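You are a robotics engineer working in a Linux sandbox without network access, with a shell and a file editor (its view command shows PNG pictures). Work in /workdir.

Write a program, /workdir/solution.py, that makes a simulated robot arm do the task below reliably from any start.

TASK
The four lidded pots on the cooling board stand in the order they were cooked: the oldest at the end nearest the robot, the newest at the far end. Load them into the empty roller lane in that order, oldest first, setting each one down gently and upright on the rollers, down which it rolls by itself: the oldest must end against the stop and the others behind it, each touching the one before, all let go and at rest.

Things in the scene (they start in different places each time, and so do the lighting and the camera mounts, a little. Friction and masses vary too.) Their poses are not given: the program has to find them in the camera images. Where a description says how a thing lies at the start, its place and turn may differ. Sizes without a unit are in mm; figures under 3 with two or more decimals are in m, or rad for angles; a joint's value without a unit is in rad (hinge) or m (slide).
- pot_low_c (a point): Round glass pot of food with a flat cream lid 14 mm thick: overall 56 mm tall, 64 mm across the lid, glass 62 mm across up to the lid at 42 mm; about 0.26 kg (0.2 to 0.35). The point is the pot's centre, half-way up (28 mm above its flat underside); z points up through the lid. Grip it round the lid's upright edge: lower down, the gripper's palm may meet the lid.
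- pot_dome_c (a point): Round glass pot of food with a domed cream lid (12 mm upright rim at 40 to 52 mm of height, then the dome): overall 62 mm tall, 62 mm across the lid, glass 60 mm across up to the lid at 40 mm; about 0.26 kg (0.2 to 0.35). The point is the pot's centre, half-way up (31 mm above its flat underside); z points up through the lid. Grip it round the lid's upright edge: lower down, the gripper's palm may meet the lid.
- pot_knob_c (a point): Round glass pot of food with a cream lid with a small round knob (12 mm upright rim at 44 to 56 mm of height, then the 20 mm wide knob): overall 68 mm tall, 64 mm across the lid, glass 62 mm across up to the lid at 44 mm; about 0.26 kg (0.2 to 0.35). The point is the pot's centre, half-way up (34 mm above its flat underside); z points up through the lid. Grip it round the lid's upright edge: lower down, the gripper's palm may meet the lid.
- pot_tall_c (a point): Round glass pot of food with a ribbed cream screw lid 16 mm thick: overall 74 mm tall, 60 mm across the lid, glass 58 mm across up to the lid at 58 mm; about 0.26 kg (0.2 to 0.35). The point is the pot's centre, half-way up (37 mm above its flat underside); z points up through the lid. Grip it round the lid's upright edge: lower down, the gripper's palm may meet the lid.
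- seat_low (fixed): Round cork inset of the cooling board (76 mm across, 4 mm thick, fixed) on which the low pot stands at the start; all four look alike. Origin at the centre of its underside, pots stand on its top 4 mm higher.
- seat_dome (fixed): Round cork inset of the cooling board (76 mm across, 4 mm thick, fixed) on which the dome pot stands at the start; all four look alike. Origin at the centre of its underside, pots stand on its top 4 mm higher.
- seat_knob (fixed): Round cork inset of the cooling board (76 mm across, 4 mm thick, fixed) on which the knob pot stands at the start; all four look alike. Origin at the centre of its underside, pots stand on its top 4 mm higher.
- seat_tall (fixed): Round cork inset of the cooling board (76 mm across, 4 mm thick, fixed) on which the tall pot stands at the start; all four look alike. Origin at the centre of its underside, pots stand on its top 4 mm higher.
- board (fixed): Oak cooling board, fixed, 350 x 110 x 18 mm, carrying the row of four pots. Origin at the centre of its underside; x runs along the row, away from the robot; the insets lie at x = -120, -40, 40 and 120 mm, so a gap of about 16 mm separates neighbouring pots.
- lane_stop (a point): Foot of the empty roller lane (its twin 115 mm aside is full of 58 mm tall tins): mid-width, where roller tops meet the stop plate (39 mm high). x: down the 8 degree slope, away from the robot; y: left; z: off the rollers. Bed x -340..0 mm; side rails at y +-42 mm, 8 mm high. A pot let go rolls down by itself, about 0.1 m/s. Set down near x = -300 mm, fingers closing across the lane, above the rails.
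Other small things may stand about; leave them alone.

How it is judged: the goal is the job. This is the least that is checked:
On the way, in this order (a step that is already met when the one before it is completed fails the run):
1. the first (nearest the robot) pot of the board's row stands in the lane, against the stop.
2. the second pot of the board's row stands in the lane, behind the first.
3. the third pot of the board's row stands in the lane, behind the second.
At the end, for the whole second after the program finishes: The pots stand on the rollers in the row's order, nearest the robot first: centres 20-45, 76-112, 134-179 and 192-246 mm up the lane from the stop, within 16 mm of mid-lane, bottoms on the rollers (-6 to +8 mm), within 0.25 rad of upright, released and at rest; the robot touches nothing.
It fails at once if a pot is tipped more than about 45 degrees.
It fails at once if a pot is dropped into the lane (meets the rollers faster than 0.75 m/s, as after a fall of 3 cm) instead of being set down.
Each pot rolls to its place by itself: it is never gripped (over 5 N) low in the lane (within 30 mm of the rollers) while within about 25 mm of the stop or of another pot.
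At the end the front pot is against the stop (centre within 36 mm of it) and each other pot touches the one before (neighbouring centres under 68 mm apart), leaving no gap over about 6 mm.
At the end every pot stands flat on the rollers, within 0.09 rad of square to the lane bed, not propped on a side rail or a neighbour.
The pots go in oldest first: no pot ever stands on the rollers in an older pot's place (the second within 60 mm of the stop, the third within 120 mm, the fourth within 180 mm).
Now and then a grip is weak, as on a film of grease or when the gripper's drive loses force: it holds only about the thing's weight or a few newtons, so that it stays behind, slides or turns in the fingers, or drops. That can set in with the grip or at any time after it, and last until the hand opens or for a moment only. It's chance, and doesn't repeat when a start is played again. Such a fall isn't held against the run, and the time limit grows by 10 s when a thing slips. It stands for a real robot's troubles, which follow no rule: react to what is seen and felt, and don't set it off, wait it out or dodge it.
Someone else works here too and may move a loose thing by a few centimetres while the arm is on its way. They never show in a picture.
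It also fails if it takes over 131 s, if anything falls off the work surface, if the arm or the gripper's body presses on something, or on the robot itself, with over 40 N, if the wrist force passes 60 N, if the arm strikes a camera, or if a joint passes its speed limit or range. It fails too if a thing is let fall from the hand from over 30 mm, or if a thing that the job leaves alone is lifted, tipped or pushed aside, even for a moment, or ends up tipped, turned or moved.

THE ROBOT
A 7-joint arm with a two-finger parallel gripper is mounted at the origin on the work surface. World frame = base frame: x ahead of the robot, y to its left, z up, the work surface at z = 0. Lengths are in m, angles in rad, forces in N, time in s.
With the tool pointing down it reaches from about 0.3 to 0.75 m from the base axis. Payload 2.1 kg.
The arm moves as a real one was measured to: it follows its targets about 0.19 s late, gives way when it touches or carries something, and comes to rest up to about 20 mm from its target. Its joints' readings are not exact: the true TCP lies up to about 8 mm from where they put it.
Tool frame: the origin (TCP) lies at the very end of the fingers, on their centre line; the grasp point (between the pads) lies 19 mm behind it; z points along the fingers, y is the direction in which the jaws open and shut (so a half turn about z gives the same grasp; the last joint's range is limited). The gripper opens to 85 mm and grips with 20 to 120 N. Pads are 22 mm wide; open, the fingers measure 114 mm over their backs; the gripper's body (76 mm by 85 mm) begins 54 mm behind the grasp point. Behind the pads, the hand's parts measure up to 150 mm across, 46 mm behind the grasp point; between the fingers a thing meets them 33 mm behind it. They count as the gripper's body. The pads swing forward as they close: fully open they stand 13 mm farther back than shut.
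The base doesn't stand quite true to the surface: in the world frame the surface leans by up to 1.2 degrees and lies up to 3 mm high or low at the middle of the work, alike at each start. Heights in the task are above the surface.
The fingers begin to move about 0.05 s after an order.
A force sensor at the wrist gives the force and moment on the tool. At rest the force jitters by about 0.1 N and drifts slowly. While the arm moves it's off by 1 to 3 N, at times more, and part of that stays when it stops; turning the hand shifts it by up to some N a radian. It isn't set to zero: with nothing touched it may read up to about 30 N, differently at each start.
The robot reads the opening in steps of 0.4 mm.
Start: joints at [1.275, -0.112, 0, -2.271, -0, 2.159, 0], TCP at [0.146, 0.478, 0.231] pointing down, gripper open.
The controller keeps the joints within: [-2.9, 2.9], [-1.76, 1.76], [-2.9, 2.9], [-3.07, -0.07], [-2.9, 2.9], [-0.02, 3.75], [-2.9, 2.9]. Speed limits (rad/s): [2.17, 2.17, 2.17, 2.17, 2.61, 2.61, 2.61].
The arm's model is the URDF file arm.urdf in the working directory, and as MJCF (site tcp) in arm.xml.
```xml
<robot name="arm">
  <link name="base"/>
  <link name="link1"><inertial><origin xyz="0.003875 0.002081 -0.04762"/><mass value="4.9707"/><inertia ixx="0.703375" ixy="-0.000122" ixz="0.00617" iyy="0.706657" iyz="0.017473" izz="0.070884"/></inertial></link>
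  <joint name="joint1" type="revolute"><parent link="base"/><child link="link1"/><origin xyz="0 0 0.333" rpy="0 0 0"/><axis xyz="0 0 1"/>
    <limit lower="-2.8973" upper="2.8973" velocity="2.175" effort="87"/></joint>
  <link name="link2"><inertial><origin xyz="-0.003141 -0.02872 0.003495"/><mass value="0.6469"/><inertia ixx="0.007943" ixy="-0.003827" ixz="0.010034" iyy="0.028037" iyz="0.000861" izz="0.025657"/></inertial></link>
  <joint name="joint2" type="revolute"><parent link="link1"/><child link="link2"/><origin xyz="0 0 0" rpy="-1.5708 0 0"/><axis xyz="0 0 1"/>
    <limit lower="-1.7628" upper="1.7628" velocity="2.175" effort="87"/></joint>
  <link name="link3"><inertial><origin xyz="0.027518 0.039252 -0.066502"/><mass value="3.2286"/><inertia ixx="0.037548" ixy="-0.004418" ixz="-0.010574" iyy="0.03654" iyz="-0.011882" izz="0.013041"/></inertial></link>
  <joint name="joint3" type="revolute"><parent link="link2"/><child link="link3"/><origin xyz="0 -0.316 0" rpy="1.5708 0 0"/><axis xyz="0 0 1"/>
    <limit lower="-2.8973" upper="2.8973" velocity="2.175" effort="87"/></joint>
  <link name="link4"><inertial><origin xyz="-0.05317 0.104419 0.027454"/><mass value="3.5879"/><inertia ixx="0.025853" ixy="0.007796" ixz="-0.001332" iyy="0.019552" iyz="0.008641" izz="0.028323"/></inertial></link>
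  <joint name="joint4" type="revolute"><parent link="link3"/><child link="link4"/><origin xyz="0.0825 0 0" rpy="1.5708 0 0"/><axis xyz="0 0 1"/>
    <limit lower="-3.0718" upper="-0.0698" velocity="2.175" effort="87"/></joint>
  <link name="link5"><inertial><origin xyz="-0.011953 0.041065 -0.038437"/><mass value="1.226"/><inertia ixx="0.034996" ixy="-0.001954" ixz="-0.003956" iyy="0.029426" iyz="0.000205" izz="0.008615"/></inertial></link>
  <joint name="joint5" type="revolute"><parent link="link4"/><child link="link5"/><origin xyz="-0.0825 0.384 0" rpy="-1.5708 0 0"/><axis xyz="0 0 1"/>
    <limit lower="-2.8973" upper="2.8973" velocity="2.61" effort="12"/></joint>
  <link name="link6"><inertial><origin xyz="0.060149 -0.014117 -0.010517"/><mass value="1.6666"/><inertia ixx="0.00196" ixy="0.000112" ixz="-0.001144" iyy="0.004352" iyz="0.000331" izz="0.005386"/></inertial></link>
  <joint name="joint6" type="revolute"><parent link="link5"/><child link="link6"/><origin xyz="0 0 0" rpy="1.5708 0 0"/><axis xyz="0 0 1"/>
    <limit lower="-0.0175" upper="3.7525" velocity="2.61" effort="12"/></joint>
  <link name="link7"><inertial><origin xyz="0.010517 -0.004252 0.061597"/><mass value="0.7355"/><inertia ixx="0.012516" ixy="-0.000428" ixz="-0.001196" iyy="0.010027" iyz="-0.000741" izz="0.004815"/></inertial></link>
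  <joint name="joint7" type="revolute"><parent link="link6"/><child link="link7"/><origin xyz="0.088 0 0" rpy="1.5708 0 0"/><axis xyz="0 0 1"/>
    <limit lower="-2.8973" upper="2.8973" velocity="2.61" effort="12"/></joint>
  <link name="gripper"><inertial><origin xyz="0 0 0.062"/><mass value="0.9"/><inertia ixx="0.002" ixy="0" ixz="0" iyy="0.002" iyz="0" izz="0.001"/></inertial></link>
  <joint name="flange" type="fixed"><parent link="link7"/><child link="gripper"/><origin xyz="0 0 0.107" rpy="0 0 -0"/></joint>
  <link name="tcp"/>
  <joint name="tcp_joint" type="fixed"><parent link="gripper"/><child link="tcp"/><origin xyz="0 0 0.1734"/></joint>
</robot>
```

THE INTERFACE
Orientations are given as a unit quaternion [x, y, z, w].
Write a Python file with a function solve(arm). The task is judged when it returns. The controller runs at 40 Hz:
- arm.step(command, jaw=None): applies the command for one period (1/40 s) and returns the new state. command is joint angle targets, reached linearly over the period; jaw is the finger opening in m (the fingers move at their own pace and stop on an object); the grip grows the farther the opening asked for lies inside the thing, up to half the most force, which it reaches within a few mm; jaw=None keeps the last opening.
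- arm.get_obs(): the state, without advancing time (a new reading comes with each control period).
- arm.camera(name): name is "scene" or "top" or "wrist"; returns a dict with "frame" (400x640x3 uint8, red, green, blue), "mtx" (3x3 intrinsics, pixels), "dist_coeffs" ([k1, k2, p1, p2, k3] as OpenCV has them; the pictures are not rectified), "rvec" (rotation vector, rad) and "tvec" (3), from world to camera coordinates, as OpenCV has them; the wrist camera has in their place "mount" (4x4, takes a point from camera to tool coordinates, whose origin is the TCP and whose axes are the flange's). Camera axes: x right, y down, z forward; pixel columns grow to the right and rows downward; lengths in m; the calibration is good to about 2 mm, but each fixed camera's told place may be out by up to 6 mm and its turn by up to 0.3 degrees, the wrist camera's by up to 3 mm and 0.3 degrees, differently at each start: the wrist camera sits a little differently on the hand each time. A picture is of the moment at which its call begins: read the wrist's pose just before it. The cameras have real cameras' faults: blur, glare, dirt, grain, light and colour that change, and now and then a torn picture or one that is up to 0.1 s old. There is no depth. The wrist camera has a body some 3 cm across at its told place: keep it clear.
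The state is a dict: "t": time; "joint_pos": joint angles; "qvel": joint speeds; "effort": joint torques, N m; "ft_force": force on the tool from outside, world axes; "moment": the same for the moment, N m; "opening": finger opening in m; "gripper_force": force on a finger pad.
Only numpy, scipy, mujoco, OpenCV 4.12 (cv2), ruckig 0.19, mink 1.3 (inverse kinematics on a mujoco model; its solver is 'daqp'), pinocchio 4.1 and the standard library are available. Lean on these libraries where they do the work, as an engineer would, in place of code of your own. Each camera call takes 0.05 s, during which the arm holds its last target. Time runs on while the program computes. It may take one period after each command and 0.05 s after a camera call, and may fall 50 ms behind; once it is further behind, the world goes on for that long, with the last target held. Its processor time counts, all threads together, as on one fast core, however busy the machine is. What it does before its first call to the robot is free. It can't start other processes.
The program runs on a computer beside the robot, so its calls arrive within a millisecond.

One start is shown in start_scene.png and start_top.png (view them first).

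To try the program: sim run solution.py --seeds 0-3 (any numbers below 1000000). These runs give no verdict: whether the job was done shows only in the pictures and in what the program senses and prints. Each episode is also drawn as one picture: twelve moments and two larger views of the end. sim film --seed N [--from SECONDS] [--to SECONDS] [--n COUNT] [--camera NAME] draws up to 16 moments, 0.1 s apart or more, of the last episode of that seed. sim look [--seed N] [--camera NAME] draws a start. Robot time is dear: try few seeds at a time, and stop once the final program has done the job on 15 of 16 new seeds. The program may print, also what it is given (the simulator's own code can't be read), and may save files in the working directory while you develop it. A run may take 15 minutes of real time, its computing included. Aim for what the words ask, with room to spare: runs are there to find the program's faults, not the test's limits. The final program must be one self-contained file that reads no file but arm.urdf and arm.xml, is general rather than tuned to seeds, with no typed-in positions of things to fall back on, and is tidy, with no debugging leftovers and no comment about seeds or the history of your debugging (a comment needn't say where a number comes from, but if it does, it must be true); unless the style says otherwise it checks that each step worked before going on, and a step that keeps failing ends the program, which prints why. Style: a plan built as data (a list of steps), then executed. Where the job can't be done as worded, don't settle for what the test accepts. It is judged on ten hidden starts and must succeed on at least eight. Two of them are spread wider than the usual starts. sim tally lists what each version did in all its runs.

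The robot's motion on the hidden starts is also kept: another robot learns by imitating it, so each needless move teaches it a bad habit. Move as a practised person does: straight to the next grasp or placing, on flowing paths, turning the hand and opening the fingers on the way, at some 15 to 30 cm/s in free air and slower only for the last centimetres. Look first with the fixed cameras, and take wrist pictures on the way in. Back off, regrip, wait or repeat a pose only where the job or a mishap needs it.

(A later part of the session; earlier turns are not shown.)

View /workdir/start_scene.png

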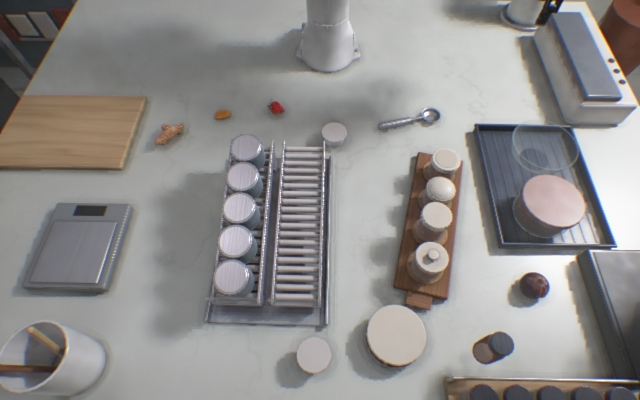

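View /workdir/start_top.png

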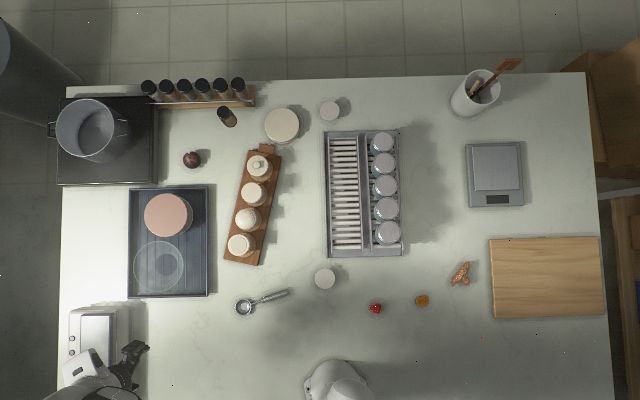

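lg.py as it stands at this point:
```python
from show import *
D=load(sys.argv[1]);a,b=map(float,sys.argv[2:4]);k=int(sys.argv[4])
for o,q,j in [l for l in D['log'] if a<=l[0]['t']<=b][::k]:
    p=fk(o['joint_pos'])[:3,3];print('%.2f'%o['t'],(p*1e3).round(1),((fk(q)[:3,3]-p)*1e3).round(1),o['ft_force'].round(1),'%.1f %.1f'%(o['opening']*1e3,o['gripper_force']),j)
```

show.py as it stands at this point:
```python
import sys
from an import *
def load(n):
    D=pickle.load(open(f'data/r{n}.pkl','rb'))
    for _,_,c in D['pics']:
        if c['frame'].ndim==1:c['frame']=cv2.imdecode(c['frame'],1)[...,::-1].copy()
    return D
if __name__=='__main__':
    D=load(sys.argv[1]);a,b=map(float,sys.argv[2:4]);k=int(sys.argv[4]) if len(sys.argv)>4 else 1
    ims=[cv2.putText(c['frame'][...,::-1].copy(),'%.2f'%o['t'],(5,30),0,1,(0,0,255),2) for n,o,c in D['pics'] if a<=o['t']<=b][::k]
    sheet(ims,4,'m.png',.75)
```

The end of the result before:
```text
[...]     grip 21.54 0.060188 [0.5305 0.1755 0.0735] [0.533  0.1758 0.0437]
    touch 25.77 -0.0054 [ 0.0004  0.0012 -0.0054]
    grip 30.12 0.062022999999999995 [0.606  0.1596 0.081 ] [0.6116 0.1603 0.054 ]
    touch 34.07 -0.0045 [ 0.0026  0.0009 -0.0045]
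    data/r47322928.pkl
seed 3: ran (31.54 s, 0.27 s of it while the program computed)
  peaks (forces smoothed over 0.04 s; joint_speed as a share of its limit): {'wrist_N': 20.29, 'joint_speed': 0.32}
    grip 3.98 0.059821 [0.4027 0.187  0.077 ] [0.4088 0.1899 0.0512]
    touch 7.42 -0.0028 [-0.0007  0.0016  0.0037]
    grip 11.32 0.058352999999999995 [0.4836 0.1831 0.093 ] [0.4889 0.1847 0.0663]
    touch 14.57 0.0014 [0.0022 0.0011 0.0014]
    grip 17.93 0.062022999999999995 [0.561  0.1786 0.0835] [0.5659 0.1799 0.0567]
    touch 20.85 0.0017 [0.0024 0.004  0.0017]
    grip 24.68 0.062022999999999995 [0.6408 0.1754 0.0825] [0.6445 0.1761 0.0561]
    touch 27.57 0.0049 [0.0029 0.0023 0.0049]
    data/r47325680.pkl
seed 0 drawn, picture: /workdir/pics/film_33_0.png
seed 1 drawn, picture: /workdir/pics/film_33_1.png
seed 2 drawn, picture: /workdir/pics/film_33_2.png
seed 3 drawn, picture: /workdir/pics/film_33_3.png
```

```bash
cd /workdir; python lg.py 47322932 1.5 4.8 3; echo;python lg.py 47322932 10.8 12.2 1; echo; python lg.py 47322931 30.6 32.3 2; grep -B22 "Stopped: grip 32" o.txt; grep -B22 "touch 8.82" o.txt;python show.py 47322932 10.3 14
```

View /workdir/m.png

```text
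1.54 [305.9 327.3 163.8] [ 30.7 -33.5 -10.6] [ -3.8 -14.8  -6.2] 85.1 0.0 0.085
1.62 [319.4 311.8 161.1] [ 24.4 -29.7 -24. ] [ -4.4 -13.2  -7.6] 85.1 0.0 0.085
1.69 [332.  297.1 156.2] [ 18.5 -22.7 -33. ] [ -3.1 -16.   -5.6] 85.1 0.0 0.085
1.77 [342.3 283.5 147. ] [ 13.2 -11.1 -36.7] [ -4.  -15.3  -5.2] 85.1 0.0 0.085
1.89 [353.8 268.9 125.8] [  6.1   9.7 -15.4] [ -3.3 -16.3  -6. ] 85.1 0.0 0.085
1.97 [357.1 266.7 114.2] [ 9.1 16.1  6. ] [ -3.  -14.9  -7.3] 85.1 0.0 0.085
2.04 [359.4 269.1 107.2] [12.9 12.4 22.4] [ -4.2 -15.   -8.4] 85.1 0.0 0.085
2.17 [364.5 275.5 110.1] [12.1  0.6 16.5] [ -3.5 -14.1  -7.6] 85.1 0.0 0.085
2.24 [369.7 278.8 115. ] [  4.7 -10.1   3.3] [ -2.8 -13.4  -6.4] 85.1 0.0 0.085
2.32 [373.2 278.3 117.1] [ -2.7 -14.8  -7.6] [ -2.9 -13.6  -5.2] 85.1 0.0 0.085
2.44 [373.7 270.8 113.4] [-2.8 -8.3  1.9] [ -4.3 -15.6  -6.5] 85.1 0.0 0.085
2.52 [372.7 266.7 110.1] [-0.2 -1.8 11.4] [ -4.5 -15.3  -7. ] 85.1 0.0 0.085
2.59 [372.9 265.4 109.6] [-0.9  0.5 11.7] [ -3.7 -14.9  -6.9] 85.1 0.0 0.085
2.72 [373.5 265.9 110.7] [-4.9 -1.8 -6.3] [ -4.1 -14.9  -6.5] 85.1 0.0 0.085
2.79 [373.2 265.7 110.3] [ -8.   -3.9 -21. ] [ -4.  -14.5  -5.4] 85.1 0.0 0.085
2.87 [371.  264.1 106.6] [ -6.9  -3.  -31.5] [ -3.5 -14.   -5.3] 85.1 0.0 0.085
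2.99 [366.  260.6  90.9] [  2.2   3.4 -31.3] [ -4.8 -15.   -6.2] 85.1 0.0 0.085
3.07 [364.8 259.7  78.4] [ 10.    9.  -17.7] [ -5.1 -15.3  -7.2] 85.1 0.0 0.085
3.14 [366.5 261.   67.2] [12.3 10.6 -4.5] [ -4.2 -14.9  -7.2] 85.1 0.0 0.085
3.22 [369.2 262.9  59.2] [10.4  9.2  5.3] [ -3.6 -14.7  -8.3] 85.1 0.0 0.085
3.34 [372.6 265.4  55. ] [ 5.2  5.4 11.7] [ -4.3 -14.8  -7.8] 82.6 0.0 0.045
3.42 [374.4 266.6  56.1] [ 2.   3.1 11.8] [ -3.6 -14.8  -6.2] 72.7 0.0 0.045
3.49 [376.  267.7  57.4] [-0.7  1.2  9.3] [-15.4 -23.6  28.7] 62.4 56.2 0.045
3.57 [377.  268.5  59.4] [-2.6 -0.2  6.1] [ -4.1 -14.6  -8.8] 62.0 65.5 0.045
3.69 [376.5 268.1  59. ] [-3.6 -1.  10.7] [ -4.2 -14.8  -9.4] 62.0 65.6 0.045
3.77 [376.2 267.9  58.8] [-2.   0.1 22.2] [ -4.3 -14.7  -9.6] 62.0 65.6 0.045
3.84 [376.3 268.   59.2] [ 0.5  1.8 39.4] [ -4.1 -14.5 -10.1] 62.0 65.6 0.045
3.92 [376.7 268.3  62.1] [ 1.6  2.5 56.6] [ -5.1 -14.7 -11.7] 62.0 65.7 0.045
3.99 [378.1 269.2  70.5] [-0.3  1.1 67.1] [ -5.5 -14.8 -11.5] 62.0 65.7 0.045
4.12 [381.3 271.4  97.6] [-5.1 -6.7 67.7] [ -3.  -14.9  -9.9] 62.0 65.7 0.045
4.19 [382.2 272.  118.4] [-10.8 -17.4  51.6] [ -3.9 -14.6  -9.2] 62.0 65.7 0.045
4.27 [380.8 270.  137.9] [-18.3 -31.9  27.2] [ -2.3 -13.8  -7.2] 62.0 65.7 0.045
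4.34 [376.9 263.  152.4] [-18.5 -41.7   7.4] [ -3.6 -13.7  -5.7] 62.0 65.6 0.045
4.42 [372.2 250.8 159.2] [-14.1 -47.1  -3. ] [ -3.9 -13.8  -5.8] 62.0 65.7 0.045
4.49 [368.7 234.8 158.5] [ -8.  -55.4  -2. ] [ -4.7 -12.8  -6.1] 62.4 43.8 0.045
4.62 [367.2 202.  150. ] [ -2.5 -46.8  10.6] [ -3.3 -15.4  -8.8] 62.8 35.3 0.045
4.69 [368.7 181.5 146. ] [ -1.8 -45.6  18.5] [ -2.9 -16.4 -10.9] 62.8 35.2 0.045
4.77 [372.1 161.8 145.1] [ -4.3 -44.1  22.6] [ -3.1 -15.4  -9.6] 62.8 35.2 0.045

10.82 [457.6 270.8 111.3] [-7.8 -3.6 -2.6] [ -4.4 -14.2  -6.5] 85.1 0.0 0.085
10.84 [457.2 271.3 111.3] [ -8.2  -5.2 -10. ] [ -4.2 -14.1  -6. ] 85.1 0.0 0.085
10.92 [455.2 271.  109.9] [ -7.4  -6.6 -17.8] [ -3.3 -13.8  -5.1] 85.1 0.0 0.085
10.94 [454.1 270.4 108.8] [ -6.9  -7.3 -22.4] [ -3.6 -13.9  -5.3] 85.1 0.0 0.085
10.97 [453.  269.6 107.5] [ -5.9  -7.4 -26.2] [ -3.7 -14.9  -5.3] 85.1 0.0 0.085
10.99 [451.8 268.9 105.8] [ -4.8  -6.9 -29.2] [ -3.8 -15.2  -5.1] 85.1 0.0 0.085
11.02 [450.7 268.2 103.8] [ -3.6  -5.8 -31.6] [ -4.3 -14.9  -5. ] 85.1 0.0 0.085
11.04 [449.6 267.4 101.4] [ -2.   -4.6 -33.6] [ -4.7 -15.6  -4.4] 85.1 0.0 0.085
11.07 [448.5 266.8  98.4] [ -0.   -3.2 -33.7] [ -5.2 -14.8  -4.6] 85.1 0.0 0.085
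11.09 [447.6 266.2  95. ] [  2.2  -1.8 -33.7] [ -5.  -15.7  -5.1] 85.1 0.0 0.085
11.12 [446.7 265.7  91.2] [  4.6  -0.3 -31.4] [ -3.9 -15.2  -5.3] 85.1 0.0 0.085
11.14 [446.1 265.3  87.2] [  7.3   1.3 -29.7] [ -4.2 -14.9  -6.5] 85.1 0.0 0.085
11.22 [445.8 265.   74.5] [ 10.7   3.2 -17. ] [ -4.5 -14.6  -6.6] 85.1 0.0 0.085
11.24 [446.2 265.2  70.4] [14.1  4.9 -8.6] [ -4.  -13.9  -6.5] 85.1 0.0 0.085
11.27 [446.5 265.4  66.6] [15.6  5.5  0. ] [ -3.3 -14.8  -7.1] 85.1 0.0 0.085
11.29 [446.8 265.6  63. ] [17.8  6.5 10.4] [ -4.4 -14.4  -7.3] 85.1 0.0 0.085
11.32 [447.3 265.8  59.9] [19.4  7.2 19.8] [ -4.5 -13.2  -7.9] 85.1 0.0 0.085
11.34 [447.9 266.2  57.5] [20.   7.6 27.5] [ -4.5 -14.1  -8.5] 85.1 0.0 0.085
11.37 [448.6 266.6  55.9] [19.6  7.4 34.6] [ -4.2 -15.   -8.8] 85.1 0.0 0.085
11.39 [449.7 267.1  55.4] [18.7  7.  40.1] [ -4.4 -15.5 -10. ] 85.1 0.0 0.085
11.42 [451.2 268.   56. ] [17.2  6.1 44.5] [ -4.  -14.9 -10.2] 85.1 0.0 0.085
11.49 [458.9 272.3  63. ] [ 9.   1.5 48.3] [ -3.8 -15.1  -8.7] 85.1 0.0 0.045
11.52 [461.8 274.   66.5] [ 4.6 -1.1 47.3] [ -3.3 -15.6  -7.7] 85.1 0.0 0.045
11.54 [464.3 275.4  70.3] [ 0.3 -3.6 45.3] [ -4.4 -15.4  -6.5] 82.6 0.0 0.045
11.57 [466.4 276.6  74.2] [-3.6 -5.9 42.5] [ -3.6 -14.9  -7.7] 79.3 0.0 0.045
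11.59 [467.9 277.5  78.2] [-7.  -7.8 38.8] [ -4.6 -14.2  -7.3] 76.0 0.0 0.045
11.62 [468.8 278.   82.4] [-9.8 -9.4 34. ] [ -4.4 -14.9  -7.1] 72.7 0.0 0.045
11.64 [469.2 278.2  86.5] [-12.2 -10.9  30. ] [ -3.6 -15.3  -6.4] 69.4 0.0 0.045
11.67 [469.1 278.2  90.5] [-13.9 -11.8  23.7] [ -4.2 -15.4  -6.5] 65.7 0.0 0.045
11.69 [468.6 277.9  94.3] [-14.3 -12.   14.8] [ -3.9 -14.6  -6.7] 62.4 0.0 0.045
11.72 [467.8 277.4  97.7] [-14.  -11.8   5.5] [ -3.7 -16.   -5.7] 58.7 0.0 0.045
11.74 [466.8 276.8 100.8] [-13.8 -11.6  -3. ] [ -3.7 -15.6  -5.3] 55.0 0.0 0.045
11.77 [465.8 276.2 103.3] [-13.5 -11.4 -10.6] [ -3.9 -15.   -4.6] 51.0 0.0 0.045
11.79 [464.9 275.7 105.1] [-13.2 -11.2 -17.2] [ -3.6 -14.6  -4.4] 47.3 0.0 0.045
11.82 [464.1 275.2 106.1] [-12.7 -10.9 -22.4] [ -3.8 -14.6  -4. ] 45.5 0.0 0.045
11.84 [463.2 274.7 106. ] [-11.9 -10.4 -26.2] [ -3.5 -14.9  -3.1] 45.1 0.0 0.045
11.87 [461.9 273.9 105. ] [-10.5  -9.5 -28.4] [ -3.7 -14.3  -3.9] 45.1 0.0 0.045
11.89 [460.1 272.8 103. ] [ -8.3  -8.2 -29.2] [ -3.9 -13.7  -3.9] 45.1 0.0 0.045
11.92 [458.  271.6 100.4] [ -5.6  -6.7 -29.3] [ -3.7 -14.4  -4.8] 45.1 0.0 0.045
11.94 [455.9 270.3  97.4] [ -2.6  -4.9 -28.5] [ -3.8 -15.7  -5.4] 45.1 0.0 0.045
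11.97 [454.  269.2  94. ] [  0.5  -3.1 -27.2] [ -3.7 -16.4  -5.9] 45.1 0.0 0.045
11.99 [452.5 268.3  90.5] [  3.3  -1.4 -25.6] [ -3.8 -16.3  -6.5] 45.1 0.0 0.045
12.02 [451.3 267.6  86.8] [  5.8   0.1 -23.6] [ -2.8 -16.   -6.9] 45.1 0.0 0.045
12.04 [450.6 267.2  83.1] [  7.9   1.3 -21.6] [ -3.9 -15.1  -6.8] 45.1 0.0 0.045
12.07 [450.3 267.   79.5] [  9.6   2.3 -19.4] [-19.1 -17.4  44.3] 45.1 36.6 0.045
12.09 [451.7 268.2  79.7] [  9.4   1.8 -20.7] [ -0.7 -11.2   0.6] 45.1 3.0 0.045
12.12 [453.  269.1  80. ] [  8.8   1.2 -24.4] [ -2.8 -13.6  -4.4] 45.1 0.0 0.045
12.19 [455.2 270.4  79.6] [  7.2   0.1 -26.6] [ -8.8 -17.5   9.9] 45.1 8.1 0.045

30.62 [671.9 175.   48.3] [-15.2  -2.8  32.7] [ 14.7   5.5 -26.6] 85.1 0.0 0.085
30.67 [671.4 176.1  52.1] [-16.1  -5.   36.4] [ 14.6   5.8 -26.1] 85.1 0.0 0.085
30.72 [671.1 176.7  56.8] [-17.4  -6.5  38.5] [ 13.9   6.4 -27. ] 85.1 0.0 0.085
30.77 [670.7 176.7  62.7] [-18.6  -7.3  39.1] [ 14.3   6.7 -26.3] 85.1 0.0 0.085
30.82 [669.8 176.4  69.4] [-19.4  -7.7  37.2] [ 15.2   5.3 -25.7] 85.1 0.0 0.085
30.87 [668.3 176.1  76.7] [-20.   -8.1  33.5] [ 14.5   5.9 -25.7] 85.1 0.0 0.085
30.97 [664.2 175.   91.4] [-18.7  -6.9  15.9] [ 14.5   5.4 -24.5] 85.1 0.0 0.085
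31.02 [662.3 174.5  97.4] [-17.8  -5.    3.5] [ 14.8   6.  -24.5] 85.1 0.0 0.085
31.07 [660.1 173.9 101.6] [-15.2  -3.5  -7.9] [ 14.6   5.4 -23.8] 85.1 0.0 0.085
31.12 [658.1 173.4 103. ] [-13.5  -3.9 -18.4] [ 14.7   5.4 -23.9] 85.1 0.0 0.085
31.22 [652.8 172.   97.2] [ -9.1  -3.4 -29.8] [ 16.1   5.9 -23.9] 85.1 0.0 0.085
31.27 [648.8 170.9  91.1] [  1.4  -1.4 -29.2] [ 14.8   6.6 -26.8] 85.1 0.0 0.085
31.32 [645.7 170.1  84. ] [ 13.   -0.1 -26.6] [ 14.8   5.3 -26. ] 85.1 0.0 0.085
31.37 [644.9 169.9  76.3] [ 21.8   0.  -23.5] [ 13.2   5.1 -26.3] 85.1 0.0 0.085
31.42 [646.4 170.2  68.6] [ 26.9  -0.7 -18.7] [ 14.1   4.8 -26.1] 85.1 0.0 0.085
31.47 [649.2 170.6  61.3] [ 27.   -2.2 -11.7] [ 13.3   6.1 -25.6] 85.1 0.0 0.085
31.52 [652.9 170.7  54.8] [23.4 -3.6 -3.7] [ 13.8   5.9 -25.6] 85.1 0.0 0.085
31.57 [656.4 170.3  49.7] [19.8 -3.4  6.9] [ 14.9   5.8 -26.5] 85.1 0.0 0.085
31.62 [659.9 169.7  46.2] [17.5 -1.9 22.3] [ 14.8   5.7 -26.7] 85.1 0.0 0.085
31.67 [663.9 169.1  44.8] [13.4 -1.1 32.9] [ 15.7   5.7 -27.7] 85.1 0.0 0.085
31.72 [668.1 168.8  46.3] [ 9.9 -0.5 41.5] [ 14.7   6.1 -28. ] 85.1 0.0 0.085
31.82 [676.4 169.4  56.7] [ 1.7 -0.9 48.7] [ 16.5   5.8 -26.7] 85.1 0.0 0.045
31.87 [679.5 170.1  64.3] [-4.  -1.9 47. ] [ 15.1   6.3 -26.2] 82.6 0.0 0.045
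31.92 [681.5 170.6  72.7] [-8.6 -2.9 41.9] [ 14.9   5.8 -26.9] 76.0 0.0 0.045
31.97 [682.2 170.8  81.8] [-12.   -3.7  34.8] [ 14.9   6.  -25.6] 69.4 0.0 0.045
32.02 [681.7 170.7  90.6] [-14.   -4.1  21.5] [ 15.2   6.1 -24.2] 62.4 0.0 0.045
32.07 [680.4 170.3  98.4] [-13.3  -3.9   2.3] [ 15.    6.2 -24.4] 55.0 0.0 0.045
32.12 [678.9 169.9 104.3] [-12.9  -3.8 -15. ] [ 14.6   5.7 -23.4] 47.3 0.0 0.045
32.17 [678.  169.7 106.8] [-13.   -3.7 -26.8] [ 14.8   5.8 -22.2] 45.1 0.0 0.045
32.22 [676.3 169.3 105. ] [-11.6  -3.3 -32.1] [ 15.5   5.4 -23.4] 45.1 0.0 0.045
32.27 [672.6 168.4  99.5] [ -7.2  -2.1 -31.8] [ 15.5   5.3 -24.9] 45.1 0.0 0.045
    lane 23.07 [ 0.0005 -0.0105 -0.004 ] -0.03 0.4 [-0.06 -0.13 -0.07]
    hand 23.37 [0.     0.001  0.0228] 0.44 66 0.062022999999999995
    lane 23.37 [-0.0012 -0.0085 -0.0022] -0.01 0.45 [ 0.05  0.01 -0.16]
    hand 23.67 [0.     0.001  0.0228] 0.37 66 0.062022999999999995
    lane 23.67 [ 0.0018 -0.0085 -0.0018] -0.02 0.48 [ 0.01 -0.01  0.03]
    hand 23.94 [0.     0.001  0.0228] 0.4 66 0.062022999999999995
    lane 23.94 [ 0.0019 -0.0085 -0.0028] -0.02 0.48 [-0.01 -0.    0.01]
    hand 24.24 [0.     0.001  0.0228] 0.39 66 0.062022999999999995
    lane 24.24 [ 0.0019 -0.0085 -0.0028] -0.02 0.51 [-0.01  0.   -0.02]
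    touch 25.04 -0.0026 [ 0.0005  0.0004 -0.002 ]
    lid 27.24 [0.6722 0.1642 0.09  ] 0.37 0.1056 0.078
    lid 27.54 [0.6751 0.168  0.075 ] 0.59 0.0241 0.066
    lid 27.82 [0.6751 0.1692 0.0745] 0.57 0.0165 0.027
    lid 28.12 [0.6746 0.1692 0.075 ] 0.68 0.0082 0.032
    lid 28.42 [0.6597 0.1738 0.076 ] 0.37 0.0047 0.01
    lid 28.97 [0.6579 0.1743 0.084 ] 0.35 0.0137 -0.004
    lid 29.27 [0.6749 0.1693 0.075 ] 0.54 0.0045 0.033
    lid 29.57 [0.6755 0.1695 0.073 ] 0.44 0.0267 0.015
    lid 29.87 [0.6746 0.1697 0.076 ] 0.57 0.0055 0.022
    lid 30.17 [0.6589 0.1725 0.075 ] 0.36 0.0057 0.015
    lid 30.92 [0.6584 0.1745 0.075 ] 0.37 0.0108 -0.002
    lid 31.19 [0.6744 0.1695 0.075 ] 0.54 0.0012 0.028
    Stopped: grip 32.2167 the fingers closed to 45 mm
    lid 2.34 [0.3755 0.2085 0.094 ] 0.73 0.0094 0.019
    lid 2.62 [0.3754 0.2088 0.092 ] 0.74 0.0141 0.023
    lid 2.89 [0.3717 0.2056 0.091 ] 0.78 0.0062 0.03
    lid 3.19 [0.3749 0.2084 0.094 ] 0.75 0.0035 0.025
    lid 3.47 [0.3748 0.2088 0.095 ] 0.66 0.0103 0.01
    grip 4.12 0.057985999999999996 [0.3748 0.2088 0.094 ] [0.3802 0.2115 0.0705]
    hand 4.19 [0.     0.0035 0.0105] 0.18 65 0.057985999999999996
    hand 4.64 [0.     0.0035 0.0105] 0.19 65 0.057985999999999996
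    hand 5.09 [0.     0.0025 0.0145] 0.21 65 0.057985999999999996
    hand 5.54 [0.     0.003  0.0135] 0.23 65 0.057985999999999996
    hand 5.97 [0.     0.0025 0.0155] 0.21 64 0.057985999999999996
    hand 6.34 [0.     0.002  0.0175] 0.23 64 0.057985999999999996
    hand 6.64 [0.     0.003  0.0135] 0.23 64 0.057985999999999996
    lane 6.64 [-0.0045 -0.0105 -0.0006] -0.025 0.63 [ 0.   -0.14 -0.07]
    hand 6.92 [0.     0.002  0.0175] 0.24 64 0.057985999999999996
    lane 6.92 [-0.006  -0.0105 -0.0008] -0.035 0.54 [ 0.03  0.01 -0.16]
    hand 7.19 [0.     0.003  0.0135] 0.22 65 0.057985999999999996
    lane 7.19 [-0.0059 -0.009  -0.0008] -0.005 0.58 [-0.   -0.05 -0.01]
    hand 7.47 [0.     0.003  0.0135] 0.22 65 0.057985999999999996
    lane 7.47 [-0.0059 -0.009  -0.0008] -0.005 0.55 [ 0.02 -0.01  0.05]
    hand 7.77 [0.     0.003  0.0135] 0.22 65 0.057985999999999996
    lane 7.77 [-0.0074 -0.0086 -0.001 ] 0.005 0.55 [-0.05  0.03 -0.12]
    touch 8.82 -0.0155 [ 0.0004  0.0018 -0.0155]
```

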